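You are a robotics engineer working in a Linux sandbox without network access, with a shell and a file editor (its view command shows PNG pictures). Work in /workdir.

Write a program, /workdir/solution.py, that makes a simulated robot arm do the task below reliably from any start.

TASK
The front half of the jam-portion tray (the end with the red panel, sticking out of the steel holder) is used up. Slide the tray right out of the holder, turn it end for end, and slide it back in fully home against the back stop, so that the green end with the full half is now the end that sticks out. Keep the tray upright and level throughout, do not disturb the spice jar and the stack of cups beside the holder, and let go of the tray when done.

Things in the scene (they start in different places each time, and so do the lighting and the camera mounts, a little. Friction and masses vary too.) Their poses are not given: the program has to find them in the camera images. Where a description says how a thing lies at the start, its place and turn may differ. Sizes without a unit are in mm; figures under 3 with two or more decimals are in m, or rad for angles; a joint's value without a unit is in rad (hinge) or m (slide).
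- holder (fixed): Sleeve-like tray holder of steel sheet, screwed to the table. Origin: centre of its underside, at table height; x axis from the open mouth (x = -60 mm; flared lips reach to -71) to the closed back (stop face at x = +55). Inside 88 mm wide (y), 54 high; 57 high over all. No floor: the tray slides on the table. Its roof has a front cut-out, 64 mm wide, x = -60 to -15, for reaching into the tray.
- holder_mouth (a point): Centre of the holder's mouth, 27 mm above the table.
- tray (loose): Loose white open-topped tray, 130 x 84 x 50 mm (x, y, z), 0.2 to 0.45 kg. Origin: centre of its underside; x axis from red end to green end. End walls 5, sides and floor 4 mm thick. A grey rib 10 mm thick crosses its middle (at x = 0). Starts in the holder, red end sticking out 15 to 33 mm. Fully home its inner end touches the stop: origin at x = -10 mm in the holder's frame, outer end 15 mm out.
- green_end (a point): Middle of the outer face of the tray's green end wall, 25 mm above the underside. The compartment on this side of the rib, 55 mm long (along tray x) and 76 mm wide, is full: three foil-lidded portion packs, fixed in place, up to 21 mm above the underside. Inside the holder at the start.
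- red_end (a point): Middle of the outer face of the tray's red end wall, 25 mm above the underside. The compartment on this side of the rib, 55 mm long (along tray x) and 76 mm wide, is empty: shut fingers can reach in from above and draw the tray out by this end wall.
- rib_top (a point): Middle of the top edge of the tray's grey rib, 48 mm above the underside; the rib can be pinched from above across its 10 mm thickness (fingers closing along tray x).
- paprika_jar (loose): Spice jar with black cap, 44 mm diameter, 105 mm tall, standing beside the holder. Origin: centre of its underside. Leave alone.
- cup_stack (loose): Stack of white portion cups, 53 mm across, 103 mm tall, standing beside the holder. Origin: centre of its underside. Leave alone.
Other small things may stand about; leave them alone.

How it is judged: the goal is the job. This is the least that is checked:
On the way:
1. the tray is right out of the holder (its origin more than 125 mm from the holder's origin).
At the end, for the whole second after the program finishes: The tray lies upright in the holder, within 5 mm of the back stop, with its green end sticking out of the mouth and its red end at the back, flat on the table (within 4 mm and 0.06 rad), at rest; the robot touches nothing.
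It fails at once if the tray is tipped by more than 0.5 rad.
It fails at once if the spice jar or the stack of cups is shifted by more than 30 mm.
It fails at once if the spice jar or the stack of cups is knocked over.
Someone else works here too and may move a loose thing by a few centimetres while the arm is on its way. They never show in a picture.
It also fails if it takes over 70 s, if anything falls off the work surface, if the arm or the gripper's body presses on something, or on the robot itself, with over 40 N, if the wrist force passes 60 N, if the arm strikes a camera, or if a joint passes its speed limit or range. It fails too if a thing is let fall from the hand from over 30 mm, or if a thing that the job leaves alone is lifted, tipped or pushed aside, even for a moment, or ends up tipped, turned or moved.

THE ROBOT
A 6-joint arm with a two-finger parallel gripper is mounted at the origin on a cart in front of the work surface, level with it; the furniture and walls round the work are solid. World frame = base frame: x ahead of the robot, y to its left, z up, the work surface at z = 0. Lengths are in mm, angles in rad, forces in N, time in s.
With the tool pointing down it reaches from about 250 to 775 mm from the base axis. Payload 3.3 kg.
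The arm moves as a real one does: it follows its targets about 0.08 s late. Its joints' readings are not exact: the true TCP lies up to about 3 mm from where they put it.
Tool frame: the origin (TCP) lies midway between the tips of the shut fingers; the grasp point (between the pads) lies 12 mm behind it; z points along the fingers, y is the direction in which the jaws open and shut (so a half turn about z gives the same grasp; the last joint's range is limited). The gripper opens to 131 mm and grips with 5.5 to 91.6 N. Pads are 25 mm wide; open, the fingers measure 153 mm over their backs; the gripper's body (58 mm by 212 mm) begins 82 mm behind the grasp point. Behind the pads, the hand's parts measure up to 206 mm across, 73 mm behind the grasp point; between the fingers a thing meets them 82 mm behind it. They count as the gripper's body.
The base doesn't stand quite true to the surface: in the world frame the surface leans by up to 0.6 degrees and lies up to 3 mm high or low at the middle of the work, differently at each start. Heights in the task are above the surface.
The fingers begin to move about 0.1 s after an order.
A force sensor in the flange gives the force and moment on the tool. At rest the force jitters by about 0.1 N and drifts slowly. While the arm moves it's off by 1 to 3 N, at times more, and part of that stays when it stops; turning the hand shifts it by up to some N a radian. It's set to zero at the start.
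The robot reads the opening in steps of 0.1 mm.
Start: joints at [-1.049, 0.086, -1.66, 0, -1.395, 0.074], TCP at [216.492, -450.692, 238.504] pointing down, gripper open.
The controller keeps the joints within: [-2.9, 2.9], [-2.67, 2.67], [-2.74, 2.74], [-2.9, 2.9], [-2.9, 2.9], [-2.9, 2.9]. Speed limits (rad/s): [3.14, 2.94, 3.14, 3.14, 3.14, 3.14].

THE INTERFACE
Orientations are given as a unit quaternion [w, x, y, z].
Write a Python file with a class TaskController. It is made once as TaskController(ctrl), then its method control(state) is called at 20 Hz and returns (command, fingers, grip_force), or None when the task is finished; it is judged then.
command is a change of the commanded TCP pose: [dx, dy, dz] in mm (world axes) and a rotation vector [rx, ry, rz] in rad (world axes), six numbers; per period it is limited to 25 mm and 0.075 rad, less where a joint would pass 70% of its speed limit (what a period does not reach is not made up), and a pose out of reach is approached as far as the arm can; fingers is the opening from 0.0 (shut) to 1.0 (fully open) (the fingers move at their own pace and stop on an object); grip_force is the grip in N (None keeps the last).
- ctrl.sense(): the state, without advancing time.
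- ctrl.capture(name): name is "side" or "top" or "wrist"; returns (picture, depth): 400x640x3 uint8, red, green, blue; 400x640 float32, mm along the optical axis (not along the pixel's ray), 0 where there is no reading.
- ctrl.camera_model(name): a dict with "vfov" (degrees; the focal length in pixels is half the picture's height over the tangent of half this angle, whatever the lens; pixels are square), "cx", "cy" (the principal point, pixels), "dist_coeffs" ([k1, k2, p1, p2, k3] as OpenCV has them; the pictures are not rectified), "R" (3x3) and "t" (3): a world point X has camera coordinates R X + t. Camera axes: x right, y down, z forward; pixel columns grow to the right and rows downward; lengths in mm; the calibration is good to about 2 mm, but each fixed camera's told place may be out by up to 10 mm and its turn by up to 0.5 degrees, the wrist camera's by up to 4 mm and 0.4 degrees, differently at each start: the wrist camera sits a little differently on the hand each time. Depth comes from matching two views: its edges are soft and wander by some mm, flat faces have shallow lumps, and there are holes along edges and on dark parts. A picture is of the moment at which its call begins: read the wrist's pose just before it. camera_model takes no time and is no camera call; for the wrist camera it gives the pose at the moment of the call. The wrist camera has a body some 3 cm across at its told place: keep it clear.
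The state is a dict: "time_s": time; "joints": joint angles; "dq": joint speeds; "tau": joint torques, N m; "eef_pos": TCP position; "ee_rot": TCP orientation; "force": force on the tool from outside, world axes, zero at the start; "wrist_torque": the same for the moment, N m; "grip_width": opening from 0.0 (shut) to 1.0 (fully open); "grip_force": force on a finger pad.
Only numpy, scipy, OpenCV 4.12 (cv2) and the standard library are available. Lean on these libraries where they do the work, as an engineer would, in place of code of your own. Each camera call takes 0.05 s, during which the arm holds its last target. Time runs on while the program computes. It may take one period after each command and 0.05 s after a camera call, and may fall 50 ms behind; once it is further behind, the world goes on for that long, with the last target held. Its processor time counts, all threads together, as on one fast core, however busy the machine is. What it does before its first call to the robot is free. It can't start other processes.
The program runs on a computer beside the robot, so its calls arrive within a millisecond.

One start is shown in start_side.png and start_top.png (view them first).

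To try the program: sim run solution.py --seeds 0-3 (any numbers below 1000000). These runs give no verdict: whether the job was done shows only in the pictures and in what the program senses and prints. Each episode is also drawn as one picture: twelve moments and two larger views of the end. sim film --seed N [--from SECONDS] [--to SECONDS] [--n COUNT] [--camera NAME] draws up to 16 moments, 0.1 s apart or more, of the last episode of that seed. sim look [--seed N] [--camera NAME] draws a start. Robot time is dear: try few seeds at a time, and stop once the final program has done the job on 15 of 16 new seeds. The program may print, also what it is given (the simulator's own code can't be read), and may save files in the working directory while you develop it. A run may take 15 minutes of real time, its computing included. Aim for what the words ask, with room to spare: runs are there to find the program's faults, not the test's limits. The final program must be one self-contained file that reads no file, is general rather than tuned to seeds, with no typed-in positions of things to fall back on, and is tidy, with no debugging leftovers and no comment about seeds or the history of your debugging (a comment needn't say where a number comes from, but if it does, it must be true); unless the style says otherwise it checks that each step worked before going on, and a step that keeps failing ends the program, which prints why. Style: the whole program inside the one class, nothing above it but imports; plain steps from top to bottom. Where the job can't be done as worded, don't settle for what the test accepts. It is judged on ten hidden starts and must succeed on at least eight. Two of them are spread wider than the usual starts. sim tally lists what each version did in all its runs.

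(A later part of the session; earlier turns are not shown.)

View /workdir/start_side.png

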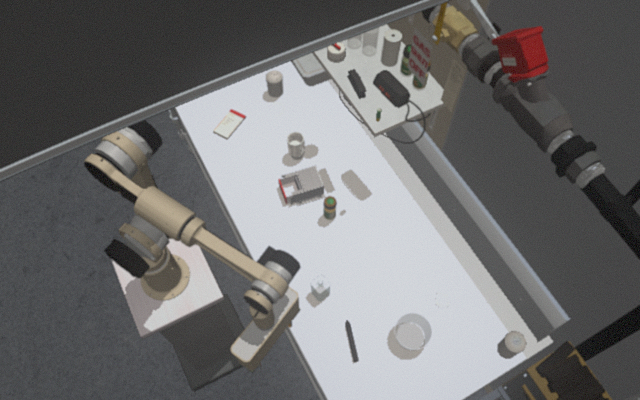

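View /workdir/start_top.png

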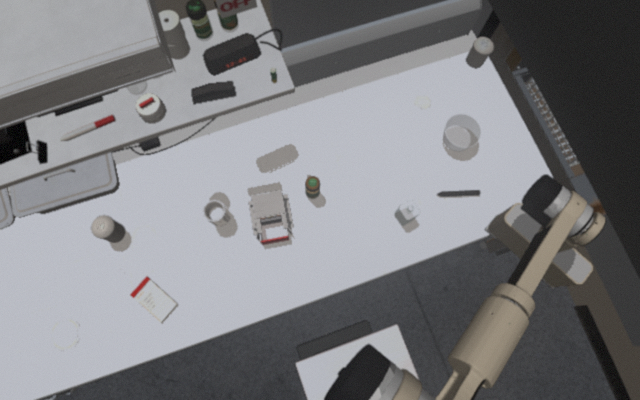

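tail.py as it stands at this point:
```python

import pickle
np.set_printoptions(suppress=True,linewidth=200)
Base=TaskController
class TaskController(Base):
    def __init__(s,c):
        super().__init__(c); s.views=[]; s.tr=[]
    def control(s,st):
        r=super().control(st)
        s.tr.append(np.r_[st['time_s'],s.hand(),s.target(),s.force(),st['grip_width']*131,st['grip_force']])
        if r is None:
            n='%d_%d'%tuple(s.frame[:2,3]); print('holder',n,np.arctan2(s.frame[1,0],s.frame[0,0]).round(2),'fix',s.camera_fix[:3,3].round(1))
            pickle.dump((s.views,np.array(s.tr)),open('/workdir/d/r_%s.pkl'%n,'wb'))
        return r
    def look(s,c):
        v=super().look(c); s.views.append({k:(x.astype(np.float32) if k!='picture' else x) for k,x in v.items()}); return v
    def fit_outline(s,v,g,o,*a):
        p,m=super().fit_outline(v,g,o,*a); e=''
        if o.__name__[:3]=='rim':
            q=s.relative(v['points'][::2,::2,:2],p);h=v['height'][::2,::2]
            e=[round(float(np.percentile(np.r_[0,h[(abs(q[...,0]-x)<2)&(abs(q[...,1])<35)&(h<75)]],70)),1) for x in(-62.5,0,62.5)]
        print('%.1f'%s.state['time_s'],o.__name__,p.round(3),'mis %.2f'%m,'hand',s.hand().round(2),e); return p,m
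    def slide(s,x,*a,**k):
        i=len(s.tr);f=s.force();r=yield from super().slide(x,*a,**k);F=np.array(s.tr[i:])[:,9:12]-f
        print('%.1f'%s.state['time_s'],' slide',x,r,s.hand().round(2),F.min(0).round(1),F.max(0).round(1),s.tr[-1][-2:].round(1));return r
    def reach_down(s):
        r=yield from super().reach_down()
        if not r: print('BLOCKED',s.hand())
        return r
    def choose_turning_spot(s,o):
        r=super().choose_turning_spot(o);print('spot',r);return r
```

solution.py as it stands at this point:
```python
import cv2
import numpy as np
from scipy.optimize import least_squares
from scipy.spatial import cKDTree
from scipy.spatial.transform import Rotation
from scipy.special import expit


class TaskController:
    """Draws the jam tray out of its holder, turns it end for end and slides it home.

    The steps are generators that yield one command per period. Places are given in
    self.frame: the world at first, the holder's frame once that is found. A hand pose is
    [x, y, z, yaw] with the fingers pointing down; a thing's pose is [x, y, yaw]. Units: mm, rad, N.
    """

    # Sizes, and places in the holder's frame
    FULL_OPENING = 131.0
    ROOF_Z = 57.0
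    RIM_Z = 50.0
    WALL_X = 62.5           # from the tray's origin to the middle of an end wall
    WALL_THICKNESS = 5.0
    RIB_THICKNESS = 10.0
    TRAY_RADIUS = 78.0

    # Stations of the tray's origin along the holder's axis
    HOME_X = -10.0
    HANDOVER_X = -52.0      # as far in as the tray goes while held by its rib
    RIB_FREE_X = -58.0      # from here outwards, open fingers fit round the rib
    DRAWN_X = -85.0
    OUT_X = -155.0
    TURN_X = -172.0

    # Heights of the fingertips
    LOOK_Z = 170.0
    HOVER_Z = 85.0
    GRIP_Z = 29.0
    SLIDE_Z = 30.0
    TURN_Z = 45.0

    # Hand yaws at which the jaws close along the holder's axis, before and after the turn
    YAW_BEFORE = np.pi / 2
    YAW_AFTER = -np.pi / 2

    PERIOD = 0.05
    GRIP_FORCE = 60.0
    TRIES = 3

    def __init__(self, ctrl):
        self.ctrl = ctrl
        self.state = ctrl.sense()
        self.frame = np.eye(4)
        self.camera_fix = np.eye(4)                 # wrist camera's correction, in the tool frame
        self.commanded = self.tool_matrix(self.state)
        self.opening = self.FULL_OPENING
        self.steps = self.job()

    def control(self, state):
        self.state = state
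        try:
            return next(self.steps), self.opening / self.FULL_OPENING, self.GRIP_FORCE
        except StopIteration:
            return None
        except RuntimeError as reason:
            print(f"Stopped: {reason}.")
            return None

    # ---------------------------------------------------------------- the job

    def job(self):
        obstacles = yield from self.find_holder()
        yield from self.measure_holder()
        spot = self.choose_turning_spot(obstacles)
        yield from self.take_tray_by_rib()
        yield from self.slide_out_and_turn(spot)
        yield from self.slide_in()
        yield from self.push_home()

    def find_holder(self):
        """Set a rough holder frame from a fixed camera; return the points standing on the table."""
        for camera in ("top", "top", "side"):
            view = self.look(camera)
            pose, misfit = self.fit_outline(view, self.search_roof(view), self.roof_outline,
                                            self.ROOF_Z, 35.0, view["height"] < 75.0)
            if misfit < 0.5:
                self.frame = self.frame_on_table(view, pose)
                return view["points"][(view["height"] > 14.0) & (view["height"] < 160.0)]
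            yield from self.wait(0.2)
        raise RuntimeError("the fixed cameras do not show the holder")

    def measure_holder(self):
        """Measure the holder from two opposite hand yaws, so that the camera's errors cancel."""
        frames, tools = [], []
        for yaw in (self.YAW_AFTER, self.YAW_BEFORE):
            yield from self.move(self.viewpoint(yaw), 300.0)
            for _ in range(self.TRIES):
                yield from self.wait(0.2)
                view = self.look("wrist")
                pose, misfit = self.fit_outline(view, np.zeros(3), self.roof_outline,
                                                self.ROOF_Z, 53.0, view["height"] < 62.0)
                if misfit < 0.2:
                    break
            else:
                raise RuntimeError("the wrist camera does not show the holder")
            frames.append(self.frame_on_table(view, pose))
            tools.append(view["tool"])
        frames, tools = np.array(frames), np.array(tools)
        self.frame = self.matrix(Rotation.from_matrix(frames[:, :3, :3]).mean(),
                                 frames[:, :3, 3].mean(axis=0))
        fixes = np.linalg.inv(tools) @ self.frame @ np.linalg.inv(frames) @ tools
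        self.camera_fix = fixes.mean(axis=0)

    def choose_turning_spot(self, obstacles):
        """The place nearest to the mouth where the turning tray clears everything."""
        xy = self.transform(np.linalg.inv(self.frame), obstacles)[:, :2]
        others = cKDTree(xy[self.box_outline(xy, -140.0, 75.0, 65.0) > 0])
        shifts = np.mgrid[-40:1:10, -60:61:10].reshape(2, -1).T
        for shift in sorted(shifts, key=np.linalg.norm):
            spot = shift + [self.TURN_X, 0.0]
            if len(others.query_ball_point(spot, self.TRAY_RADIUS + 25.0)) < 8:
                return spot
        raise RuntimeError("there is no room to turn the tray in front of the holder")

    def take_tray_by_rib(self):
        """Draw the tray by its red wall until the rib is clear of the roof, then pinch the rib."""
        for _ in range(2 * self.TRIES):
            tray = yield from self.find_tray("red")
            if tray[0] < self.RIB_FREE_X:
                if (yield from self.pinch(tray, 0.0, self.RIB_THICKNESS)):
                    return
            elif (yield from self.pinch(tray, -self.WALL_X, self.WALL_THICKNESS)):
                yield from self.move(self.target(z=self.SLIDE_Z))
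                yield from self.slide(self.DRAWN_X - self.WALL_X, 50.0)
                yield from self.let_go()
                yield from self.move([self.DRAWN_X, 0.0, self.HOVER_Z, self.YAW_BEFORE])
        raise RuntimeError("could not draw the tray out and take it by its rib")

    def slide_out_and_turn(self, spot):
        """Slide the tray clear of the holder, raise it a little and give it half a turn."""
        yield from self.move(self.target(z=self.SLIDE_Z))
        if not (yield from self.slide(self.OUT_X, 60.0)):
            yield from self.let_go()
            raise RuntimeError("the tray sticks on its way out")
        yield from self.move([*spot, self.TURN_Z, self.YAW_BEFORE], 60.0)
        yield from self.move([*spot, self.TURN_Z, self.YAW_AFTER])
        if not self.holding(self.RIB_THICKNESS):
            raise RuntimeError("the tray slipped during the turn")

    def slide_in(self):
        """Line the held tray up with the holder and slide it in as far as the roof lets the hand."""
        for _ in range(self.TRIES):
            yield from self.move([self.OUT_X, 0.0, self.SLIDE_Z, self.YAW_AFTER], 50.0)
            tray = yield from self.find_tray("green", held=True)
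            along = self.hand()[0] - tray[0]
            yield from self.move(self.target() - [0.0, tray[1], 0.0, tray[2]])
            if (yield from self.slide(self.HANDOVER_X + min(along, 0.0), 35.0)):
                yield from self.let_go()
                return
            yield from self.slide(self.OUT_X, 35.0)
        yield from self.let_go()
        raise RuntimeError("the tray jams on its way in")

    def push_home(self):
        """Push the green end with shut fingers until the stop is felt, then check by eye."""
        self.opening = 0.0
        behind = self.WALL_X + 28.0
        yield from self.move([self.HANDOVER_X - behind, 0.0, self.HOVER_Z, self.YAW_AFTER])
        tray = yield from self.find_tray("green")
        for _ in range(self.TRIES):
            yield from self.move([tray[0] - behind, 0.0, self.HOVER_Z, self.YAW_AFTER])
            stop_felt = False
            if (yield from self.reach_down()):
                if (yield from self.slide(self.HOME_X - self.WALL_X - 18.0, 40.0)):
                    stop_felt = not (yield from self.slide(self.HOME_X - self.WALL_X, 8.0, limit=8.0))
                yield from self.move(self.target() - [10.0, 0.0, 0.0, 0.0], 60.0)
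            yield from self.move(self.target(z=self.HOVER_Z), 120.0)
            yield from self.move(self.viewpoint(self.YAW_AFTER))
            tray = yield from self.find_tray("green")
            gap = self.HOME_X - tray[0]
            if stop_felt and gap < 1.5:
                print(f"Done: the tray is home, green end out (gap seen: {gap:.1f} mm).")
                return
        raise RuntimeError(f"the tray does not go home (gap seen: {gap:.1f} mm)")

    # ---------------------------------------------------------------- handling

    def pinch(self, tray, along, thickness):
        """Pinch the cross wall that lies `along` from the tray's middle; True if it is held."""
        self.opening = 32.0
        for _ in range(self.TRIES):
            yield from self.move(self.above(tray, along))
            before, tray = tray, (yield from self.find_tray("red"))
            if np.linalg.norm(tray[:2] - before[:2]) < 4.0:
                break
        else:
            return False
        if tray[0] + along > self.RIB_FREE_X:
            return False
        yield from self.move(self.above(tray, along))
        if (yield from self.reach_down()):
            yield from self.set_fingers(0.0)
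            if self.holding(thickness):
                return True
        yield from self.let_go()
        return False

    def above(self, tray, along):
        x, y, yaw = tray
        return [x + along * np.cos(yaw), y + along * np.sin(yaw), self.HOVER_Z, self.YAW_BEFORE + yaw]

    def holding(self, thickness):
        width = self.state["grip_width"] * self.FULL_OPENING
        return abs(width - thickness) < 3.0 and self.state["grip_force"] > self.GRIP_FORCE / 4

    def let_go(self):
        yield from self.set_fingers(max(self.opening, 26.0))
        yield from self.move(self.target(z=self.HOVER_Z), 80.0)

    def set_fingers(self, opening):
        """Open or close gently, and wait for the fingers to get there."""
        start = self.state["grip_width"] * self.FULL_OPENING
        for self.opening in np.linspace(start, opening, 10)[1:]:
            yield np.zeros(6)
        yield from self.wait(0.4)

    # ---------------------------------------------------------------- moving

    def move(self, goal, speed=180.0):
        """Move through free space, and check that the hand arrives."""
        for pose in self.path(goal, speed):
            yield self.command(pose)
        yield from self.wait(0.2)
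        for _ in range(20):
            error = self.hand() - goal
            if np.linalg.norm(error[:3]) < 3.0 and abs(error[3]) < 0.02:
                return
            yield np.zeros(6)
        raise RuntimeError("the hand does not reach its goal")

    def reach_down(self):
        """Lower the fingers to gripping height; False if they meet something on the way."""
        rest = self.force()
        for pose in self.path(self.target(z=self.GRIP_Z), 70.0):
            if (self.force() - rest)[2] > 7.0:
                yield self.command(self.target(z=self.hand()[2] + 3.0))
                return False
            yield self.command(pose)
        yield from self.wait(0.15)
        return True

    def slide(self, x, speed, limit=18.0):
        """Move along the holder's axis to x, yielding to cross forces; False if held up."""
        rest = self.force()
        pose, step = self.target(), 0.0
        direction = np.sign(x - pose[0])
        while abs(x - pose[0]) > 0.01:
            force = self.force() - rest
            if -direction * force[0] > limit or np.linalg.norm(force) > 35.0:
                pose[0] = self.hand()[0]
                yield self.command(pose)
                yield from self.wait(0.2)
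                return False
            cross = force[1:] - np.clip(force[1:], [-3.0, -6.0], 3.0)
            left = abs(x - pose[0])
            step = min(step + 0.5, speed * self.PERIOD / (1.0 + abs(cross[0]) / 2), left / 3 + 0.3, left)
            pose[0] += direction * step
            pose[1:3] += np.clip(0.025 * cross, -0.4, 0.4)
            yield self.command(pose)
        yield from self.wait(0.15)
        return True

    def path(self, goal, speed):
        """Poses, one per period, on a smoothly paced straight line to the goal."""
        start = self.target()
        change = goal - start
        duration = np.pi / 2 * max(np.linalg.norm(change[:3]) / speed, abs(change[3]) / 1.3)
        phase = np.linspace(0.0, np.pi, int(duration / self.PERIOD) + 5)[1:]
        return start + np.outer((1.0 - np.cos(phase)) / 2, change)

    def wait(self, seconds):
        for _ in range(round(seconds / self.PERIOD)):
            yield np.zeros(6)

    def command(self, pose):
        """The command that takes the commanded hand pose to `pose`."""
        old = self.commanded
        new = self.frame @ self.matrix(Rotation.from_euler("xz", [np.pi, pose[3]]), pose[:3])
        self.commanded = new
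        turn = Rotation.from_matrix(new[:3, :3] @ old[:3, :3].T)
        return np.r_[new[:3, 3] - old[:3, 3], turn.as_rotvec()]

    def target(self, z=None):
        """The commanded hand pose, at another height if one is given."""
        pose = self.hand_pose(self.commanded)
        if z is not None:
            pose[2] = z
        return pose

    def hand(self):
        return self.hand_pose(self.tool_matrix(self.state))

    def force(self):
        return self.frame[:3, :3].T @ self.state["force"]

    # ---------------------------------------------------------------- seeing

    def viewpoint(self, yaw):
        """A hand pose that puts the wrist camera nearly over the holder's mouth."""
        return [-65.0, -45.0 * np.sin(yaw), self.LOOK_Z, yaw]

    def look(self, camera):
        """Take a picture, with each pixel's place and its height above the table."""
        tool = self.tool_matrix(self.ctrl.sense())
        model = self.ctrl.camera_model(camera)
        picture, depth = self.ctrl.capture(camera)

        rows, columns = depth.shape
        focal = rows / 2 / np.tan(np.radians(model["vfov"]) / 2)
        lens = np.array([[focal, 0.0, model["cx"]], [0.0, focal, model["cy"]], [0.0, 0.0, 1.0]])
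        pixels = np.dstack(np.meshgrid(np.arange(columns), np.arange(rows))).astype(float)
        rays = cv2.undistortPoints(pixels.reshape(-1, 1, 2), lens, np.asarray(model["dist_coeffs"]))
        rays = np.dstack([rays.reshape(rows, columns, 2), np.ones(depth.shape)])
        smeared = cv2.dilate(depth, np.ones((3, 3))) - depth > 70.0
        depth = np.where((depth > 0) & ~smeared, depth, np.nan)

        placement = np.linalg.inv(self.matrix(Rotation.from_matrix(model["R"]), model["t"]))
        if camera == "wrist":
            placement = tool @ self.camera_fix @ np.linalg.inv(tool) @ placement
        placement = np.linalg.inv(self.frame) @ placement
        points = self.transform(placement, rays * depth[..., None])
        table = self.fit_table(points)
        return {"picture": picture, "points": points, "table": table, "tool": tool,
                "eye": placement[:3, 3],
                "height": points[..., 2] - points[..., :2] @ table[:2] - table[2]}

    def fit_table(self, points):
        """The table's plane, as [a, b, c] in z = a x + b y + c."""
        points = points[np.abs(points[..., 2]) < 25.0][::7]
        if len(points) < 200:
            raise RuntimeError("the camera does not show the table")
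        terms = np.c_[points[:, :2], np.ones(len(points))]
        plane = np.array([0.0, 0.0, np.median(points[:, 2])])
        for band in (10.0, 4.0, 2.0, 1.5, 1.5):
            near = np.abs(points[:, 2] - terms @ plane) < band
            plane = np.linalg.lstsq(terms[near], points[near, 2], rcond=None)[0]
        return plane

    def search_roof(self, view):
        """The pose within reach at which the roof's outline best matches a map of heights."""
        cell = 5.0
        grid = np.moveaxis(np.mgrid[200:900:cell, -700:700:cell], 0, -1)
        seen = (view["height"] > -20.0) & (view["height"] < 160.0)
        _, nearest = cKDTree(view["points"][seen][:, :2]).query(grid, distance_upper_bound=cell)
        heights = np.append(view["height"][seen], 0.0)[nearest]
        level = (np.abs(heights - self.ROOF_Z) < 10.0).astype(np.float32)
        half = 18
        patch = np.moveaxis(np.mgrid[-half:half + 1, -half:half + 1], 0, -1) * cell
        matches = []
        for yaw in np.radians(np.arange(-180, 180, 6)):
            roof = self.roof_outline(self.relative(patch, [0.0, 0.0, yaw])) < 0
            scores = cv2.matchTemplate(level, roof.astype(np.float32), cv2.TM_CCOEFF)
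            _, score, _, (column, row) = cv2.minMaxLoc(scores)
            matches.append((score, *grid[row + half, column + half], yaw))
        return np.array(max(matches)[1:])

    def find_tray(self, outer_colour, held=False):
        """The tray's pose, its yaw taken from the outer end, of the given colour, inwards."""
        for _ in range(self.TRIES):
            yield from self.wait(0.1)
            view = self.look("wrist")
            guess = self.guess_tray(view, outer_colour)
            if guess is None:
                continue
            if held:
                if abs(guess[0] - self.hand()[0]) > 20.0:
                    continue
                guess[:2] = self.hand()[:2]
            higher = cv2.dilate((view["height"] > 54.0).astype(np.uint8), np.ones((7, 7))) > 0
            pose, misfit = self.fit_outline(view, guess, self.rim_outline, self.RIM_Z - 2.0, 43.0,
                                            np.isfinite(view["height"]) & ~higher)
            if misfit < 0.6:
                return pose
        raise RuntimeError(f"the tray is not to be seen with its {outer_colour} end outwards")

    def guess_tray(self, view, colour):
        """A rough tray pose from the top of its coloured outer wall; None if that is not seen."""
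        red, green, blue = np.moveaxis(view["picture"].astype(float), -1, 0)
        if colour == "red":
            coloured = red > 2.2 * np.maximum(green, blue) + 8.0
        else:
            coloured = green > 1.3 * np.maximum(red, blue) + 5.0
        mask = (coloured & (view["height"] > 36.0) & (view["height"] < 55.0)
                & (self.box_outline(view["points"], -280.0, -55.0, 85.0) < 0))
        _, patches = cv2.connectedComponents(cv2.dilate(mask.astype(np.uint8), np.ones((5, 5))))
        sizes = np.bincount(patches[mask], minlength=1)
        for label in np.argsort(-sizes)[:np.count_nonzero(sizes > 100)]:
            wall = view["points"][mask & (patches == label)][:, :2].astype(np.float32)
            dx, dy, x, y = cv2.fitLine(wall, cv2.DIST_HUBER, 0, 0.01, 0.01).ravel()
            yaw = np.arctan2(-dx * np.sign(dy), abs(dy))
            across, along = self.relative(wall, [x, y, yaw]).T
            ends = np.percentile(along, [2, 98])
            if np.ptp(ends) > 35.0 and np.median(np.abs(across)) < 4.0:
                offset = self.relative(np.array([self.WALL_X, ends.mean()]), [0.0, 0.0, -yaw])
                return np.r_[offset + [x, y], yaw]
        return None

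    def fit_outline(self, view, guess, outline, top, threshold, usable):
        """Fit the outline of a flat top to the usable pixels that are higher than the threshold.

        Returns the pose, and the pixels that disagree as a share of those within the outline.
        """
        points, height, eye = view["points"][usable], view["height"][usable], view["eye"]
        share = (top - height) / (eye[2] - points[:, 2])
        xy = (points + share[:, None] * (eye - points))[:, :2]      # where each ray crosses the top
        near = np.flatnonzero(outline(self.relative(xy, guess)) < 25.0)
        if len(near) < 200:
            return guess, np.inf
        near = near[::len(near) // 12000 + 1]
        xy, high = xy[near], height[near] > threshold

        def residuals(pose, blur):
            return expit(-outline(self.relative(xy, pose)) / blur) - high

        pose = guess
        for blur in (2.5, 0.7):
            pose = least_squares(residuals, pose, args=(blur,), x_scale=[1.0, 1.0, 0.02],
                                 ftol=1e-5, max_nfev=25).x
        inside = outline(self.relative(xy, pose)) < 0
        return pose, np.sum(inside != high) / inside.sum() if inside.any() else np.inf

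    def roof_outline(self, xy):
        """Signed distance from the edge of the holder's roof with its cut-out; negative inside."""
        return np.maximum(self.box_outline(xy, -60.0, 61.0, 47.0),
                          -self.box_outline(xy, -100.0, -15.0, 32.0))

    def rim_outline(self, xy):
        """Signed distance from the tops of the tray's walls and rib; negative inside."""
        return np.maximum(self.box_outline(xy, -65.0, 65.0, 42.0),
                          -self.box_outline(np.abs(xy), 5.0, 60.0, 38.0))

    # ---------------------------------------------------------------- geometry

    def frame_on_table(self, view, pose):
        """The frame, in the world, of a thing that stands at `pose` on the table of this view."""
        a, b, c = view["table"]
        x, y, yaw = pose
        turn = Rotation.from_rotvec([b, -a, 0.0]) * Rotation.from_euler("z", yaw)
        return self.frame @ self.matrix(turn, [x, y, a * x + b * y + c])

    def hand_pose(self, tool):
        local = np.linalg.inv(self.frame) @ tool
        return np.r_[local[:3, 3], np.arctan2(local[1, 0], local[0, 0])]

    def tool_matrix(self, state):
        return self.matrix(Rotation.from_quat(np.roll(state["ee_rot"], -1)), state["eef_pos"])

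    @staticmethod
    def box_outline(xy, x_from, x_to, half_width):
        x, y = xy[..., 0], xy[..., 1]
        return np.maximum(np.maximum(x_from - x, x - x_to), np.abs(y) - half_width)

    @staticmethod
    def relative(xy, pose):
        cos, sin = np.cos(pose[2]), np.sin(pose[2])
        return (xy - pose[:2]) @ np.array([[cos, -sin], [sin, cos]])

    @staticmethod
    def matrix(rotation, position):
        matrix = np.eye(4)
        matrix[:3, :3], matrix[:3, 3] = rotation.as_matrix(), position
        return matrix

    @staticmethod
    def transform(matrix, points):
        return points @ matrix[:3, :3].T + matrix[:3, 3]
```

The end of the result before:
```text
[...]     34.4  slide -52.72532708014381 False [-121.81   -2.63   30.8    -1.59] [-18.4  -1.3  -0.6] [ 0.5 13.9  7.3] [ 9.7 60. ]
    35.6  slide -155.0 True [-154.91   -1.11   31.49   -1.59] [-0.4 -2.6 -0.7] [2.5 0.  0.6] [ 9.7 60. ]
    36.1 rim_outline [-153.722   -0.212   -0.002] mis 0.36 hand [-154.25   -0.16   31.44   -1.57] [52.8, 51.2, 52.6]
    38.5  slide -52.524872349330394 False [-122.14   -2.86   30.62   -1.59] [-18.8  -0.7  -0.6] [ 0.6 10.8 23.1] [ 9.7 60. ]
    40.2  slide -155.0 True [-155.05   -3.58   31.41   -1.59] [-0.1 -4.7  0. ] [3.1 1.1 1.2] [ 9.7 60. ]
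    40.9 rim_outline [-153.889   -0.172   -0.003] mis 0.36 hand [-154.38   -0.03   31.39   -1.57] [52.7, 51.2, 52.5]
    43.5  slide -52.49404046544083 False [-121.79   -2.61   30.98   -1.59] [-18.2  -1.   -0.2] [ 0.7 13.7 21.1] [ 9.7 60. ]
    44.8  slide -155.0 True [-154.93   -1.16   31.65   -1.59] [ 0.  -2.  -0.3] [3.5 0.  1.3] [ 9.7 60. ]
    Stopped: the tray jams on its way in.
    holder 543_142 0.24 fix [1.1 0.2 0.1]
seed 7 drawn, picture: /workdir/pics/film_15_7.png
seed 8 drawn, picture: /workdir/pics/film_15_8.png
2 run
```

```bash
cd /workdir; python3 - <<'E'
s=open('solution.py').read()
def rep(a,b):
    global s
    assert s.count(a)==1,a
    s=s.replace(a,b)
a=s.index("    def reach_down");b=s.index("    def slide(self")
s=s[:a]+'''    def reach_down(self):
        """Lower the fingers to gripping height, creeping past the rim; False if they meet it."""
        rest = self.force()
        pose, step = self.target(), 0.0
        while pose[2] > self.GRIP_Z:
            if (self.force() - rest)[2] > 6.0:
                yield self.command(self.target(z=self.hand()[2] + 4.0))
                return False
            from_rim = max(pose[2] - (self.RIM_Z + 7.0), self.RIM_Z - 9.0 - pose[2], 0.0)
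            step = min(step + 1.0, 0.8 + from_rim / 4, 3.5)
            pose[2] = max(pose[2] - step, self.GRIP_Z)
            yield self.command(pose)
        yield from self.wait(0.25)
        return True

'''+s[b:]
rep('''            if (yield from self.slide(self.HANDOVER_X + min(along, 0.0), 35.0)):
                yield from self.let_go()
''','''            for x, speed in ((self.LIPS_X, 40.0), (self.ENTERED_X, 13.0), (self.HANDOVER_X, 40.0)):
                if not (yield from self.slide(x + along, speed)):
                    break
            else:
                yield from self.let_go()
''')
rep('''    OUT_X = -155.0
''','''    ENTERED_X = -117.0      # the inner end is through the flared lips
    LIPS_X = -138.0         # the inner end is just short of them
    OUT_X = -155.0
''')
rep("[-3.0, -6.0], 3.0)","[-2.0, -6.0], [2.0, 3.0])")
rep("np.clip(0.025 * cross,","np.clip(cross * [0.06, 0.025],")
open('solution.py','w').write(s)
E
(cat solution.py tail.py; tail -6 inj.py) > inj2.py; sim run inj2.py --seeds 7-8
```

```text
seed 7: ran (59.06 s, 0.16 s of it while the program computed)
  peaks (forces smoothed over 0.04 s; joint_speed as a share of its limit): {'wrist_N': 24.62, 'joint_speed': 0.41}
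  printed:
    0.0 roof_outline [528.995 222.424  -0.224] mis 0.20 hand [ 216.4  -450.48  238.07   -1.12] 
    4.8 roof_outline [ 2.548 -0.107 -0.029] mis 0.04 hand [-64.88  44.8  170.38  -1.57] 
    9.2 roof_outline [ 1.957 -3.557 -0.038] mis 0.04 hand [-64.84 -45.27 170.48   1.57] 
    spot [-172.    0.]
    9.4 rim_outline [-21.664  -0.528  -0.002] mis 0.13 hand [-67.21 -45.56 178.3    1.6 ] [49.8, 49.1, 58.0]
    10.9 rim_outline [-22.108  -1.281  -0.004] mis 0.12 hand [-104.33   -0.51   85.08    1.57] [50.4, 49.1, 58.1]
    BLOCKED [-104.30863774   -1.21770718   51.33972803    1.5668784 ]
    14.3 rim_outline [-22.188  -1.407  -0.008] mis 0.13 hand [-104.54   -0.79   85.84    1.57] [50.5, 49.2, 58.0]
    15.1 rim_outline [-21.775  -0.427   0.001] mis 0.13 hand [-83.71  -0.83  85.4    1.56] [50.4, 49.1, 58.0]
    20.7  slide -147.5 True [-147.6    -0.6    30.51    1.57] [-0.6 -4.  -0.5] [2.4 1.2 1. ] [ 4.8 60. ]
    24.0 rim_outline [-85.684   1.194   0.001] mis 0.22 hand [-84.14  -0.58  85.     1.57] [50.2, 48.9, 50.9]
    24.5 rim_outline [-85.606   1.108   0.   ] mis 0.20 hand [-85.12   0.48  84.99   1.57] [49.9, 48.9, 50.9]
    31.5  slide -155.0 True [-155.05   16.75   30.45    1.57] [-0.3 -0.6 -0.1] [ 3.5 10.   2.5] [ 9.7 60. ]
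    37.9 rim_outline [-154.736   -0.836    0.004] mis 0.41 hand [-154.73   -0.41   30.28   -1.57] [53.0, 51.3, 51.9]
    39.2  slide -137.9925629679034 True [-137.73   -3.85   30.27   -1.59] [-0.1 -0.8 -1. ] [0.9 0.3 0.3] [ 9.7 60. ]
    41.5  slide -116.99256296790341 False [-122.42   -1.68   29.65   -1.6 ] [-18.1  -1.1  -0.6] [0.1 4.7 5.2] [ 9.7 60. ]
    43.5  slide -155.0 True [-154.96   -5.11   30.68   -1.59] [-0.1 -4.5 -0.8] [6.  0.2 0.2] [ 9.7 60. ]
    44.1 rim_outline [-154.916   -0.472    0.001] mis 0.36 hand [-154.84   -0.05   30.43   -1.57] [53.2, 51.5, 51.7]
    45.4  slide -137.92760524455883 True [-137.63   -4.46   30.32   -1.59] [-1.2 -0.3 -0.4] [0.  0.7 0.6] [ 9.7 60. ]
    47.8  slide -116.92760524455883 False [-122.53   -1.83   29.63   -1.6 ] [-18.1  -0.7  -0.5] [0.4 5.1 4.8] [ 9.7 60. ]
    49.6  slide -155.0 True [-154.96   -3.34   30.75   -1.59] [ 0.  -3.9 -0.7] [5.7 0.4 0.6] [ 9.7 60. ]
    50.1 rim_outline [-154.967   -0.848    0.003] mis 0.41 hand [-155.01   -0.32   30.58   -1.57] [53.4, 51.7, 52.5]
    51.4  slide -138.0432042488998 True [-137.59   -3.87   30.3    -1.59] [-0.8 -1.3 -1.1] [0.6 0.5 0.5] [ 9.7 60. ]
    53.8  slide -117.0432042488998 False [-122.42   -1.64   29.47   -1.6 ] [-18.7  -0.5  -0.7] [0.1 4.9 4.7] [ 9.7 60. ]
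    55.5  slide -155.0 True [-154.99   -2.45   30.64   -1.59] [ 0.  -3.4 -0.7] [6.6 0.3 0.7] [ 9.7 60. ]
    Stopped: the tray jams on its way in.
    holder 530_220 -0.26 fix [0.7 0.7 0.2]
seed 8: ran (57.58 s, 0.12 s of it while the program computed)
  peaks (forces smoothed over 0.04 s; joint_speed as a share of its limit): {'wrist_N': 37.14, 'joint_speed': 0.42}
  printed:
    0.0 roof_outline [545.231 140.554   0.238] mis 0.15 hand [ 216.41 -450.47  238.06   -1.12] 
    4.2 roof_outline [-1.29   3.971  0.009] mis 0.05 hand [-65.08  44.66 170.38  -1.57] 
    8.6 roof_outline [-0.282  0.903  0.   ] mis 0.05 hand [-63.96 -45.11 170.44   1.57] 
    spot [-172.    0.]
    8.8 rim_outline [-10.207   0.835   0.012] mis 0.22 hand [-63.44 -46.67 173.08   1.57] [49.5, 58.0, 57.9]
    10.2 rim_outline [-12.093  -2.01   -0.02 ] mis 0.27 hand [-92.83   0.02  85.28   1.58] [50.2, 58.8, 57.8]
    BLOCKED [-94.44988926  -0.99112868  49.8651825    1.55080078]
    13.9 rim_outline [-11.926  -1.86   -0.02 ] mis 0.19 hand [-94.35  -0.93  85.76   1.55] [50.3, 58.6, 57.8]
    14.6 rim_outline [-11.135  -0.757  -0.005] mis 0.22 hand [-73.44  -0.66  85.18   1.55] [50.2, 58.1, 57.8]
    20.4  slide -147.5 True [-147.37   -0.56   30.61    1.57] [-0.7 -0.8 -0. ] [1.  1.  1.4] [ 4.8 60. ]
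    23.7 rim_outline [-85.498   0.013  -0.009] mis 0.21 hand [-84.43  -0.1   85.34   1.57] [50.1, 48.7, 50.8]
    24.2 rim_outline [-85.472   0.122  -0.012] mis 0.21 hand [-85.35  -0.27  85.52   1.56] [50.1, 48.6, 50.7]
    29.7  slide -155.0 True [-154.78   -0.05   30.63    1.56] [-0.8 -0.8 -1.3] [1.2 0.4 0.8] [ 9.7 60. ]
    36.0 rim_outline [-154.579    0.117   -0.002] mis 0.41 hand [-155.2    -0.2    30.21   -1.57] [52.7, 51.0, 52.5]
    37.2  slide -138.61809883415722 True [-138.11   -4.88   30.29   -1.59] [-1.3 -0.8 -0.5] [0.  0.2 0.8] [ 9.7 60. ]
    39.8  slide -117.61809883415722 True [-121.42   -2.4    29.17   -1.59] [-11.4  -0.   -0.6] [0.6 8.8 2.5] [ 9.7 60. ]
    40.3  slide -52.61809883415722 False [-120.94   -1.56   30.51   -1.59] [-20.   -4.1  -2.3] [10.4  4.5 16.1] [ 9.7 60. ]
    41.6  slide -155.0 True [-154.96    0.43   30.78   -1.59] [-0.5 -0.7 -1.2] [1.2 0.5 0. ] [ 9.7 60. ]
    42.1 rim_outline [-154.289    0.649   -0.003] mis 0.43 hand [-154.72    0.45   30.78   -1.57] [53.3, 51.5, 52.9]
    43.3  slide -138.42751144548205 True [-138.24   -5.43   30.14   -1.59] [-1.6  0.  -1.2] [0.3 0.8 0.5] [ 9.7 60. ]
    46.0  slide -117.42751144548205 True [-121.41   -2.37   29.09   -1.59] [-11.8  -0.   -0.7] [0.2 8.2 2.9] [ 9.7 60. ]
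    46.5  slide -52.427511445482054 False [-120.97   -1.54   30.52   -1.59] [-20.8  -3.6  -3.2] [11.1  5.4 16.5] [ 9.7 60. ]
    47.8  slide -155.0 True [-154.97    0.31   30.79   -1.59] [-0.5 -0.6 -1.2] [0.8 1.6 0.6] [ 9.7 60. ]
    48.3 rim_outline [-154.407    0.568   -0.006] mis 0.45 hand [-154.74    0.33   30.78   -1.57] [53.2, 51.6, 52.6]
    49.5  slide -138.3358911924306 True [-138.14   -5.37   30.13   -1.58] [-1.  -0.4 -0.5] [0.4 0.9 0.3] [ 9.7 60. ]
    52.1  slide -117.33589119243061 True [-121.55   -2.63   29.04   -1.59] [-12.4  -0.7  -0.9] [0.4 7.9 2.8] [ 9.7 60. ]
    52.7  slide -52.33589119243061 False [-121.15   -1.78   30.59   -1.59] [-21.7  -4.2  -2.9] [11.1  5.6 17.1] [ 9.7 60. ]
    54.0  slide -155.0 True [-154.98    0.16   30.85   -1.58] [-0.5 -0.7 -1.2] [1.1 0.5 0.2] [ 9.7 60. ]
    Stopped: the tray jams on its way in.
    holder 543_142 0.24 fix [1.  0.3 0.1]
seed 7 drawn, picture: /workdir/pics/film_17_7.png
seed 8 drawn, picture: /workdir/pics/film_17_8.png
2 run
```

```bash
cd /workdir; python3 - <<'E'
s=open('solution.py').read()
def rep(a,b):
    global s
    assert s.count(a)==1,a
    s=s.replace(a,b)
def sec(a,b,t):
    global s
    s=s[:s.index(a)]+t+s[s.index(b):]
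sec("    def slide_in","    def push_home",'''    def slide_in(self):
        """Line the held tray up with the holder and slide it in as far as the roof lets the hand."""
        yield from self.move([self.OUT_X, 0.0, self.slide_z, self.YAW_AFTER], 50.0)
        tray = yield from self.find_tray("green", held=True)
        along = self.hand()[0] - tray[0]
        yield from self.move(self.target() + [self.LIPS_X - tray[0], -tray[1], 0.0, -tray[2]], 50.0)
        self.tare()
        for _ in range(2 * self.TRIES):
            if ((yield from self.slide(self.ENTERED_X + along, 15.0, limit=10.0))
                    and (yield from self.slide(self.HANDOVER_X + along, 40.0))):
                yield from self.let_go()
                return
            # The moment about the tray's leading edge tells which of its corners is caught.
            away = -np.sign(self.snag[5] - self.snag[1] * self.WALL_X / 1000.0)
            yield from self.move(self.target() - [5.0, 0.0, 0.0, 0.0], 40.0)
            yield from self.move(self.target() + [0.0, 1.5 * away, 0.0, 0.0])
        yield from self.let_go()
        raise RuntimeError("the tray jams on its way in")

''')
sec("    def reach_down","    def path(",'''    def reach_down(self):
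        """Lower the fingers to gripping height, creeping past the rim; False if they meet it."""
        self.tare()
        pose, step = self.target(), 0.0
        while pose[2] > self.GRIP_Z:
            if self.load()[2] > 6.0:
                yield self.command(self.target(z=self.hand()[2] + 4.0))
                return False
            from_rim = max(pose[2] - (self.RIM_Z + 7.0), self.RIM_Z - 9.0 - pose[2], 0.0)
            step = min(step + 1.0, 3.5, 0.8 + from_rim / 4, 0.3 + (pose[2] - self.GRIP_Z) / 4)
            pose[2] = max(pose[2] - step, self.GRIP_Z)
            yield self.command(pose)
        yield from self.wait(0.15)
        self.tare()
        return True

    def slide(self, x, speed, limit=18.0):
        """Move along the holder's axis to x, giving way a little to forces across it.

        False if the hand is held up; the load that stopped it is kept in self.snag.
        """
        start, pose, step = self.target(), self.target(), 0.0
        direction = np.sign(x - pose[0])
        while abs(x - pose[0]) > 0.01:
            load = self.load()
            if -direction * load[0] > limit or np.linalg.norm(load[:3]) > 35.0:
                self.snag = load
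                pose[0] = self.hand()[0]
                yield self.command(pose)
                yield from self.wait(0.2)
                return False
            cross = load[1:3] - np.clip(load[1:3], [-3.0, -6.0], 3.0)
            left = abs(x - pose[0])
            step = min(step + 0.5, speed * self.PERIOD / (1.0 + abs(cross[0]) / 4), left / 3 + 0.3, left)
            pose[0] += direction * step
            pose[1:3] += np.clip(cross * [0.05, 0.025], -0.4, 0.4)
            pose[1:3] = np.clip(pose[1:3], start[1:3] - [4.0, 1.5], start[1:3] + [4.0, 1.5])
            yield self.command(pose)
        yield from self.wait(0.15)
        return True

''')
sec("    def force(self)","    # ---------------------------------------------------------------- seeing",'''    def tare(self):
        """Zero the force sensor's reading; the hand must not be pressing on anything."""
        self.unloaded = np.array([self.state["force"], self.state["wrist_torque"]])

    def load(self):
        """The force and the moment (N m) on the hand, as six numbers."""
        reading = np.array([self.state["force"], self.state["wrist_torque"]])
        return ((reading - self.unloaded) @ self.frame[:3, :3]).ravel()

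''')
rep("    SLIDE_Z = 30.0\n","")
rep("                yield from self.move(self.target(z=self.SLIDE_Z))\n","")
rep("        yield from self.move(self.target(z=self.SLIDE_Z))\n","")
rep('''            if self.holding(thickness):
''','''            if self.holding(thickness):
                self.slide_z = self.hand()[2] + 0.7
                yield from self.move(self.target(z=self.slide_z))
''')
rep('''        self.steps = self.job()
''','''        self.slide_z = self.GRIP_Z                  # height at which the held tray skims the table
        self.unloaded = np.zeros((2, 3))
        self.snag = np.zeros(6)
        self.steps = self.job()
''')
rep("ENTERED_X = -117.0","ENTERED_X = -115.0")
rep("LIPS_X = -138.0","LIPS_X = -139.0")
open('solution.py','w').write(s)
t=open('tail.py').read()
t=t.replace("s.force(),st","s.load()[:3],st").replace("f=s.force();","f=0;").replace("s.tr[-1][-2:].round(1))","s.tr[-1][-2:].round(1),'' if r else s.snag.round(2))")
open('tail.py','w').write(t)
E
(cat solution.py tail.py; tail -6 inj.py | sed 's/if s.n<=2.*/pass/; s/p+\[0,4.5,0.02\]/p+np.array([0,4.0,0.015])*(1 if s.frame[1,3]>180 else -1)/') > inj2.py; sim run inj2.py --seeds 7-8
```

```text
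seed 7: ran (52.74 s, 0.24 s of it while the program computed)
  peaks (forces smoothed over 0.04 s; joint_speed as a share of its limit): {'wrist_N': 12.23, 'joint_speed': 0.41}
  printed:
    0.0 roof_outline [528.995 222.424  -0.224] mis 0.20 hand [ 216.4  -450.48  238.07   -1.12] 
    4.8 roof_outline [ 2.548 -0.107 -0.029] mis 0.04 hand [-64.88  44.8  170.38  -1.57] 
    9.2 roof_outline [ 1.957 -3.557 -0.038] mis 0.04 hand [-64.84 -45.27 170.48   1.57] 
    spot [-172.    0.]
    9.4 rim_outline [-21.664  -0.528  -0.002] mis 0.13 hand [-67.21 -45.56 178.3    1.6 ] [49.8, 49.1, 58.0]
    10.8 rim_outline [-21.673  -0.51   -0.004] mis 0.12 hand [-84.27  -0.58  85.02   1.57] [50.6, 49.0, 58.0]
    16.5  slide -147.5 True [-147.66   -0.13   30.52    1.57] [-0.9 -0.9 -3.6] [1.5 0.7 1.2] [ 4.8 60. ] 
    19.8 rim_outline [-85.673   0.334  -0.001] mis 0.20 hand [-84.08  -0.62  85.02   1.57] [49.9, 48.9, 50.8]
    20.3 rim_outline [-85.619   0.462  -0.003] mis 0.19 hand [-84.55   0.28  85.94   1.57] [49.8, 48.9, 50.9]
    26.0  slide -155.0 True [-155.      0.52   30.5     1.57] [-0.1 -0.8 -3.2] [1.4 0.7 0.4] [ 9.7 60. ] 
    32.3 rim_outline [-154.719   -0.155    0.004] mis 0.35 hand [-154.77   -0.39   30.25   -1.57] [51.9, 50.3, 51.3]
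    34.8  slide -115.04717540883973 False [-122.61   -2.79   30.26   -1.59] [-10.9  -0.7  -0.4] [0.7 6.2 3.4] [ 9.7 60. ] [-10.91   5.7    3.45   1.14   2.21  -0.1 ]
    36.8  slide -115.04717540883973 True [-114.62   -1.95   30.37   -1.59] [-0.5 -0.7 -0.9] [0.5 0.2 0.4] [ 9.7 60. ] 
    38.9  slide -52.047175408839735 True [-51.71  -1.62  30.27  -1.59] [-1.5 -0.9 -0.8] [0.8 4.6 0.7] [ 9.7 60. ] 
    42.4 rim_outline [-52.633  -2.67   -0.012] mis 0.17 hand [-142.88    0.24   85.7    -1.57] [47.6, 49.1, 52.7]
    46.8  slide -90.5 True [-90.18  -0.17  29.43  -1.57] [-1.2 -1.2 -1.6] [0.6 0.9 0.8] [0.5 0.5] 
    48.2  slide -72.5 False [-82.91  -0.05  29.44  -1.57] [-8.7  0.  -0.7] [-0.6  1.5  5.9] [0.5 4.2] [-8.66  1.52  5.91  0.24  1.65 -0.  ]
    51.3 rim_outline [-9.171 -0.646  0.005] mis 0.16 hand [-64.59  45.04 170.87  -1.57] [50.2, 57.9, 58.1]
    Done: the tray is home, green end out (gap seen: -0.8 mm).
    holder 530_220 -0.26 fix [0.7 0.7 0.2]
seed 8: ran (53.13 s, 0.23 s of it while the program computed)
  peaks (forces smoothed over 0.04 s; joint_speed as a share of its limit): {'wrist_N': 12.45, 'joint_speed': 0.42}
  printed:
    0.0 roof_outline [545.231 140.554   0.238] mis 0.15 hand [ 216.41 -450.47  238.06   -1.12] 
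    4.2 roof_outline [-1.29   3.971  0.009] mis 0.05 hand [-65.08  44.66 170.38  -1.57] 
    8.6 roof_outline [-0.282  0.903  0.   ] mis 0.05 hand [-63.96 -45.11 170.44   1.57] 
    spot [-172.    0.]
    8.8 rim_outline [-10.207   0.835   0.012] mis 0.22 hand [-63.44 -46.67 173.08   1.57] [49.5, 58.0, 57.9]
    10.2 rim_outline [-11.138  -0.631  -0.   ] mis 0.24 hand [-72.91   0.02  85.05   1.58] [50.3, 58.0, 57.8]
    16.1  slide -147.5 True [-147.37   -0.77   30.62    1.57] [-0.6 -0.7 -4.4] [1.4 0.9 1.2] [ 4.8 60. ] 
    19.4 rim_outline [-85.629   0.344  -0.005] mis 0.21 hand [-84.43  -0.05  85.34   1.57] [50.3, 48.7, 50.7]
    20.0 rim_outline [-85.635   0.141  -0.007] mis 0.21 hand [-85.55  -0.24  85.51   1.57] [50.2, 48.7, 50.6]
    25.6  slide -155.0 True [-154.83    0.06   30.62    1.56] [-0.7 -1.  -3.9] [1.5 0.9 2.1] [ 9.7 60. ] 
    31.9 rim_outline [-154.451   -0.214   -0.003] mis 0.33 hand [-155.21   -0.22   30.24   -1.57] [51.8, 50.2, 51.6]
    35.1  slide -115.75552974599691 False [-121.85    0.14   30.04   -1.55] [-11.4  -6.5  -0.6] [0.3 1.  4.3] [ 9.7 60. ] [-11.43  -4.3    4.28  -0.99   2.2    0.15]
    37.0  slide -115.75552974599691 True [-115.34   -1.48   30.37   -1.55] [-0.5 -0.2 -0.2] [0.6 0.6 0.5] [ 9.7 60. ] 
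    39.0  slide -52.75552974599691 True [-52.76  -1.36  30.3   -1.55] [-1.  -0.2 -0.7] [0.8 1.4 0.7] [ 9.7 60. ] 
    42.5 rim_outline [-53.633  -2.404   0.02 ] mis 0.19 hand [-142.37   -0.5    86.16   -1.57] [47.1, 48.8, 56.6]
    47.0  slide -90.5 True [-90.46  -0.15  29.32  -1.57] [-2.  -0.2 -0.8] [0.6 2.1 1.2] [0.5 0.4] 
    48.6  slide -72.5 False [-82.22   0.03  29.31  -1.57] [-8.4 -0.1 -0.5] [-0.1  6.4  5.7] [0.5 4.1] [-8.36  6.41  5.6   1.23  1.65  0.08]
    51.7 rim_outline [-7.991 -1.075  0.019] mis 0.15 hand [-64.65  44.94 171.21  -1.57] [50.2, 57.8, 57.8]
    Done: the tray is home, green end out (gap seen: -2.0 mm).
    holder 543_142 0.24 fix [1.  0.3 0.1]
seed 7 drawn, picture: /workdir/pics/film_19_7.png
seed 8 drawn, picture: /workdir/pics/film_19_8.png
2 run
```

```bash
cd /workdir; sed -n 1,235p solution.py; sim run solution.py --seeds 100-107
```

```text
import cv2
import numpy as np
from scipy.optimize import least_squares
from scipy.spatial import cKDTree
from scipy.spatial.transform import Rotation
from scipy.special import expit


class TaskController:
    """Draws the jam tray out of its holder, turns it end for end and slides it home.

    The steps are generators that yield one command per period. Places are given in
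    self.frame: the world at first, the holder's frame once that is found. A hand pose is
    [x, y, z, yaw] with the fingers pointing down; a thing's pose is [x, y, yaw]. Units: mm, rad, N.
    """

    # Sizes, and places in the holder's frame
    FULL_OPENING = 131.0
    ROOF_Z = 57.0
    RIM_Z = 50.0
    WALL_X = 62.5           # from the tray's origin to the middle of an end wall
    WALL_THICKNESS = 5.0
    RIB_THICKNESS = 10.0
    TRAY_RADIUS = 78.0

    # Stations of the tray's origin along the holder's axis
    HOME_X = -10.0
    HANDOVER_X = -52.0      # as far in as the tray goes while held by its rib
    RIB_FREE_X = -58.0      # from here outwards, open fingers fit round the rib
    DRAWN_X = -85.0
    ENTERED_X = -115.0      # the inner end is through the flared lips
    LIPS_X = -139.0         # the inner end is just short of them
    OUT_X = -155.0
    TURN_X = -172.0

    # Heights of the fingertips
    LOOK_Z = 170.0
    HOVER_Z = 85.0
    GRIP_Z = 29.0
    TURN_Z = 45.0

    # Hand yaws at which the jaws close along the holder's axis, before and after the turn
    YAW_BEFORE = np.pi / 2
    YAW_AFTER = -np.pi / 2

    PERIOD = 0.05
    GRIP_FORCE = 60.0
    TRIES = 3

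    def __init__(self, ctrl):
        self.ctrl = ctrl
        self.state = ctrl.sense()
        self.frame = np.eye(4)
        self.camera_fix = np.eye(4)                 # wrist camera's correction, in the tool frame
        self.commanded = self.tool_matrix(self.state)
        self.opening = self.FULL_OPENING
        self.slide_z = self.GRIP_Z                  # height at which the held tray skims the table
        self.unloaded = np.zeros((2, 3))
        self.snag = np.zeros(6)
        self.steps = self.job()

    def control(self, state):
        self.state = state
        try:
            return next(self.steps), self.opening / self.FULL_OPENING, self.GRIP_FORCE
        except StopIteration:
            return None
        except RuntimeError as reason:
            print(f"Stopped: {reason}.")
            return None

    # ---------------------------------------------------------------- the job

    def job(self):
        obstacles = yield from self.find_holder()
        yield from self.measure_holder()
        spot = self.choose_turning_spot(obstacles)
        yield from self.take_tray_by_rib()
        yield from self.slide_out_and_turn(spot)
        yield from self.slide_in()
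        yield from self.push_home()

    def find_holder(self):
        """Set a rough holder frame from a fixed camera; return the points standing on the table."""
        for camera in ("top", "top", "side"):
            view = self.look(camera)
            pose, misfit = self.fit_outline(view, self.search_roof(view), self.roof_outline,
                                            self.ROOF_Z, 35.0, view["height"] < 75.0)
            if misfit < 0.5:
                self.frame = self.frame_on_table(view, pose)
                return view["points"][(view["height"] > 14.0) & (view["height"] < 160.0)]
            yield from self.wait(0.2)
        raise RuntimeError("the fixed cameras do not show the holder")

    def measure_holder(self):
        """Measure the holder from two opposite hand yaws, so that the camera's errors cancel."""
        frames, tools = [], []
        for yaw in (self.YAW_AFTER, self.YAW_BEFORE):
            yield from self.move(self.viewpoint(yaw), 300.0)
            for _ in range(self.TRIES):
                yield from self.wait(0.2)
                view = self.look("wrist")
                pose, misfit = self.fit_outline(view, np.zeros(3), self.roof_outline,
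                                                self.ROOF_Z, 53.0, view["height"] < 62.0)
                if misfit < 0.2:
                    break
            else:
                raise RuntimeError("the wrist camera does not show the holder")
            frames.append(self.frame_on_table(view, pose))
            tools.append(view["tool"])
        frames, tools = np.array(frames), np.array(tools)
        self.frame = self.matrix(Rotation.from_matrix(frames[:, :3, :3]).mean(),
                                 frames[:, :3, 3].mean(axis=0))
        fixes = np.linalg.inv(tools) @ self.frame @ np.linalg.inv(frames) @ tools
        self.camera_fix = fixes.mean(axis=0)

    def choose_turning_spot(self, obstacles):
        """The place nearest to the mouth where the turning tray clears everything."""
        xy = self.transform(np.linalg.inv(self.frame), obstacles)[:, :2]
        others = cKDTree(xy[self.box_outline(xy, -140.0, 75.0, 65.0) > 0])
        shifts = np.mgrid[-40:1:10, -60:61:10].reshape(2, -1).T
        for shift in sorted(shifts, key=np.linalg.norm):
            spot = shift + [self.TURN_X, 0.0]
            if len(others.query_ball_point(spot, self.TRAY_RADIUS + 25.0)) < 8:
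                return spot
        raise RuntimeError("there is no room to turn the tray in front of the holder")

    def take_tray_by_rib(self):
        """Draw the tray by its red wall until the rib is clear of the roof, then pinch the rib."""
        for _ in range(2 * self.TRIES):
            tray = yield from self.find_tray("red")
            if tray[0] < self.RIB_FREE_X:
                if (yield from self.pinch(tray, 0.0, self.RIB_THICKNESS)):
                    return
            elif (yield from self.pinch(tray, -self.WALL_X, self.WALL_THICKNESS)):
                yield from self.slide(self.DRAWN_X - self.WALL_X, 50.0)
                yield from self.let_go()
                yield from self.move([self.DRAWN_X, 0.0, self.HOVER_Z, self.YAW_BEFORE])
        raise RuntimeError("could not draw the tray out and take it by its rib")

    def slide_out_and_turn(self, spot):
        """Slide the tray clear of the holder, raise it a little and give it half a turn."""
        if not (yield from self.slide(self.OUT_X, 60.0)):
            yield from self.let_go()
            raise RuntimeError("the tray sticks on its way out")
        yield from self.move([*spot, self.TURN_Z, self.YAW_BEFORE], 60.0)
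        yield from self.move([*spot, self.TURN_Z, self.YAW_AFTER])
        if not self.holding(self.RIB_THICKNESS):
            raise RuntimeError("the tray slipped during the turn")

    def slide_in(self):
        """Line the held tray up with the holder and slide it in as far as the roof lets the hand."""
        yield from self.move([self.OUT_X, 0.0, self.slide_z, self.YAW_AFTER], 50.0)
        tray = yield from self.find_tray("green", held=True)
        along = self.hand()[0] - tray[0]
        yield from self.move(self.target() + [self.LIPS_X - tray[0], -tray[1], 0.0, -tray[2]], 50.0)
        self.tare()
        for _ in range(2 * self.TRIES):
            if ((yield from self.slide(self.ENTERED_X + along, 15.0, limit=10.0))
                    and (yield from self.slide(self.HANDOVER_X + along, 40.0))):
                yield from self.let_go()
                return
            # The moment about the tray's leading edge tells which of its corners is caught.
            away = -np.sign(self.snag[5] - self.snag[1] * self.WALL_X / 1000.0)
            yield from self.move(self.target() - [5.0, 0.0, 0.0, 0.0], 40.0)
            yield from self.move(self.target() + [0.0, 1.5 * away, 0.0, 0.0])
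        yield from self.let_go()
        raise RuntimeError("the tray jams on its way in")

    def push_home(self):
        """Push the green end with shut fingers until the stop is felt, then check by eye."""
        self.opening = 0.0
        behind = self.WALL_X + 28.0
        yield from self.move([self.HANDOVER_X - behind, 0.0, self.HOVER_Z, self.YAW_AFTER])
        tray = yield from self.find_tray("green")
        for _ in range(self.TRIES):
            yield from self.move([tray[0] - behind, 0.0, self.HOVER_Z, self.YAW_AFTER])
            stop_felt = False
            if (yield from self.reach_down()):
                if (yield from self.slide(self.HOME_X - self.WALL_X - 18.0, 40.0)):
                    stop_felt = not (yield from self.slide(self.HOME_X - self.WALL_X, 8.0, limit=8.0))
                yield from self.move(self.target() - [10.0, 0.0, 0.0, 0.0], 60.0)
            yield from self.move(self.target(z=self.HOVER_Z), 120.0)
            yield from self.move(self.viewpoint(self.YAW_AFTER))
            tray = yield from self.find_tray("green")
            gap = self.HOME_X - tray[0]
            if stop_felt and gap < 1.5:
                print(f"Done: the tray is home, green end out (gap seen: {gap:.1f} mm).")
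                return
        raise RuntimeError(f"the tray does not go home (gap seen: {gap:.1f} mm)")

    # ---------------------------------------------------------------- handling

    def pinch(self, tray, along, thickness):
        """Pinch the cross wall that lies `along` from the tray's middle; True if it is held."""
        self.opening = 32.0
        for _ in range(self.TRIES):
            yield from self.move(self.above(tray, along))
            before, tray = tray, (yield from self.find_tray("red"))
            if np.linalg.norm(tray[:2] - before[:2]) < 4.0:
                break
        else:
            return False
        if tray[0] + along > self.RIB_FREE_X:
            return False
        yield from self.move(self.above(tray, along))
        if (yield from self.reach_down()):
            yield from self.set_fingers(0.0)
            if self.holding(thickness):
                self.slide_z = self.hand()[2] + 0.7
                yield from self.move(self.target(z=self.slide_z))
                return True
        yield from self.let_go()
        return False

    def above(self, tray, along):
        x, y, yaw = tray
        return [x + along * np.cos(yaw), y + along * np.sin(yaw), self.HOVER_Z, self.YAW_BEFORE + yaw]

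    def holding(self, thickness):
        width = self.state["grip_width"] * self.FULL_OPENING
        return abs(width - thickness) < 3.0 and self.state["grip_force"] > self.GRIP_FORCE / 4

    def let_go(self):
        yield from self.set_fingers(max(self.opening, 26.0))
        yield from self.move(self.target(z=self.HOVER_Z), 80.0)

    def set_fingers(self, opening):
        """Open or close gently, and wait for the fingers to get there."""
        start = self.state["grip_width"] * self.FULL_OPENING
        for self.opening in np.linspace(start, opening, 10)[1:]:
            yield np.zeros(6)
        yield from self.wait(0.4)

    # ---------------------------------------------------------------- moving
seed 100: ran (50.88 s, 0.28 s of it while the program computed)
  peaks (forces smoothed over 0.04 s; joint_speed as a share of its limit): {'wrist_N': 11.21, 'joint_speed': 0.41}
  printed:
    Done: the tray is home, green end out (gap seen: -1.6 mm).
seed 101: ran (49.44 s, 0.24 s of it while the program computed)
  peaks (forces smoothed over 0.04 s; joint_speed as a share of its limit): {'wrist_N': 10.39, 'joint_speed': 0.42}
  printed:
    Done: the tray is home, green end out (gap seen: -2.1 mm).
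seed 102: ran (50.16 s, 0.11 s of it while the program computed)
  peaks (forces smoothed over 0.04 s; joint_speed as a share of its limit): {'wrist_N': 11.71, 'joint_speed': 0.42}
  printed:
    Done: the tray is home, green end out (gap seen: -1.8 mm).
seed 103: ran (10.11 s, 0.06 s of it while the program computed)
  peaks (forces smoothed over 0.04 s; joint_speed as a share of its limit): {'wrist_N': 0.87, 'joint_speed': 0.42}
  printed:
    Stopped: the tray is not to be seen with its red end outwards.
seed 104: ran (11.75 s, 0.2 s of it while the program computed)
  peaks (forces smoothed over 0.04 s; joint_speed as a share of its limit): {'wrist_N': 1.14, 'joint_speed': 0.42}
  printed:
    Stopped: the tray is not to be seen with its red end outwards.
seed 105: ran (50.61 s, 0.26 s of it while the program computed)
  peaks (forces smoothed over 0.04 s; joint_speed as a share of its limit): {'wrist_N': 11.24, 'joint_speed': 0.42}
  printed:
    Done: the tray is home, green end out (gap seen: -1.7 mm).
seed 106: ran (11.16 s, 0.16 s of it while the program computed)
  peaks (forces smoothed over 0.04 s; joint_speed as a share of its limit): {'wrist_N': 1.22, 'joint_speed': 0.42}
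  printed:
    Stopped: the tray is not to be seen with its red end outwards.
seed 107: ran (49.88 s, 0.33 s of it while the program computed)
  peaks (forces smoothed over 0.04 s; joint_speed as a share of its limit): {'wrist_N': 11.59, 'joint_speed': 0.42}
  printed:
    Done: the tray is home, green end out (gap seen: -2.5 mm).
seed 100 drawn, picture: /workdir/pics/film_27_100.png
seed 101 drawn, picture: /workdir/pics/film_27_101.png
seed 102 drawn, picture: /workdir/pics/film_27_102.png
seed 103 drawn, picture: /workdir/pics/film_27_103.png
seed 104 drawn, picture: /workdir/pics/film_27_104.png
seed 105 drawn, picture: /workdir/pics/film_27_105.png
seed 106 drawn, picture: /workdir/pics/film_27_106.png
seed 107 drawn, picture: /workdir/pics/film_27_107.png
8 run
```

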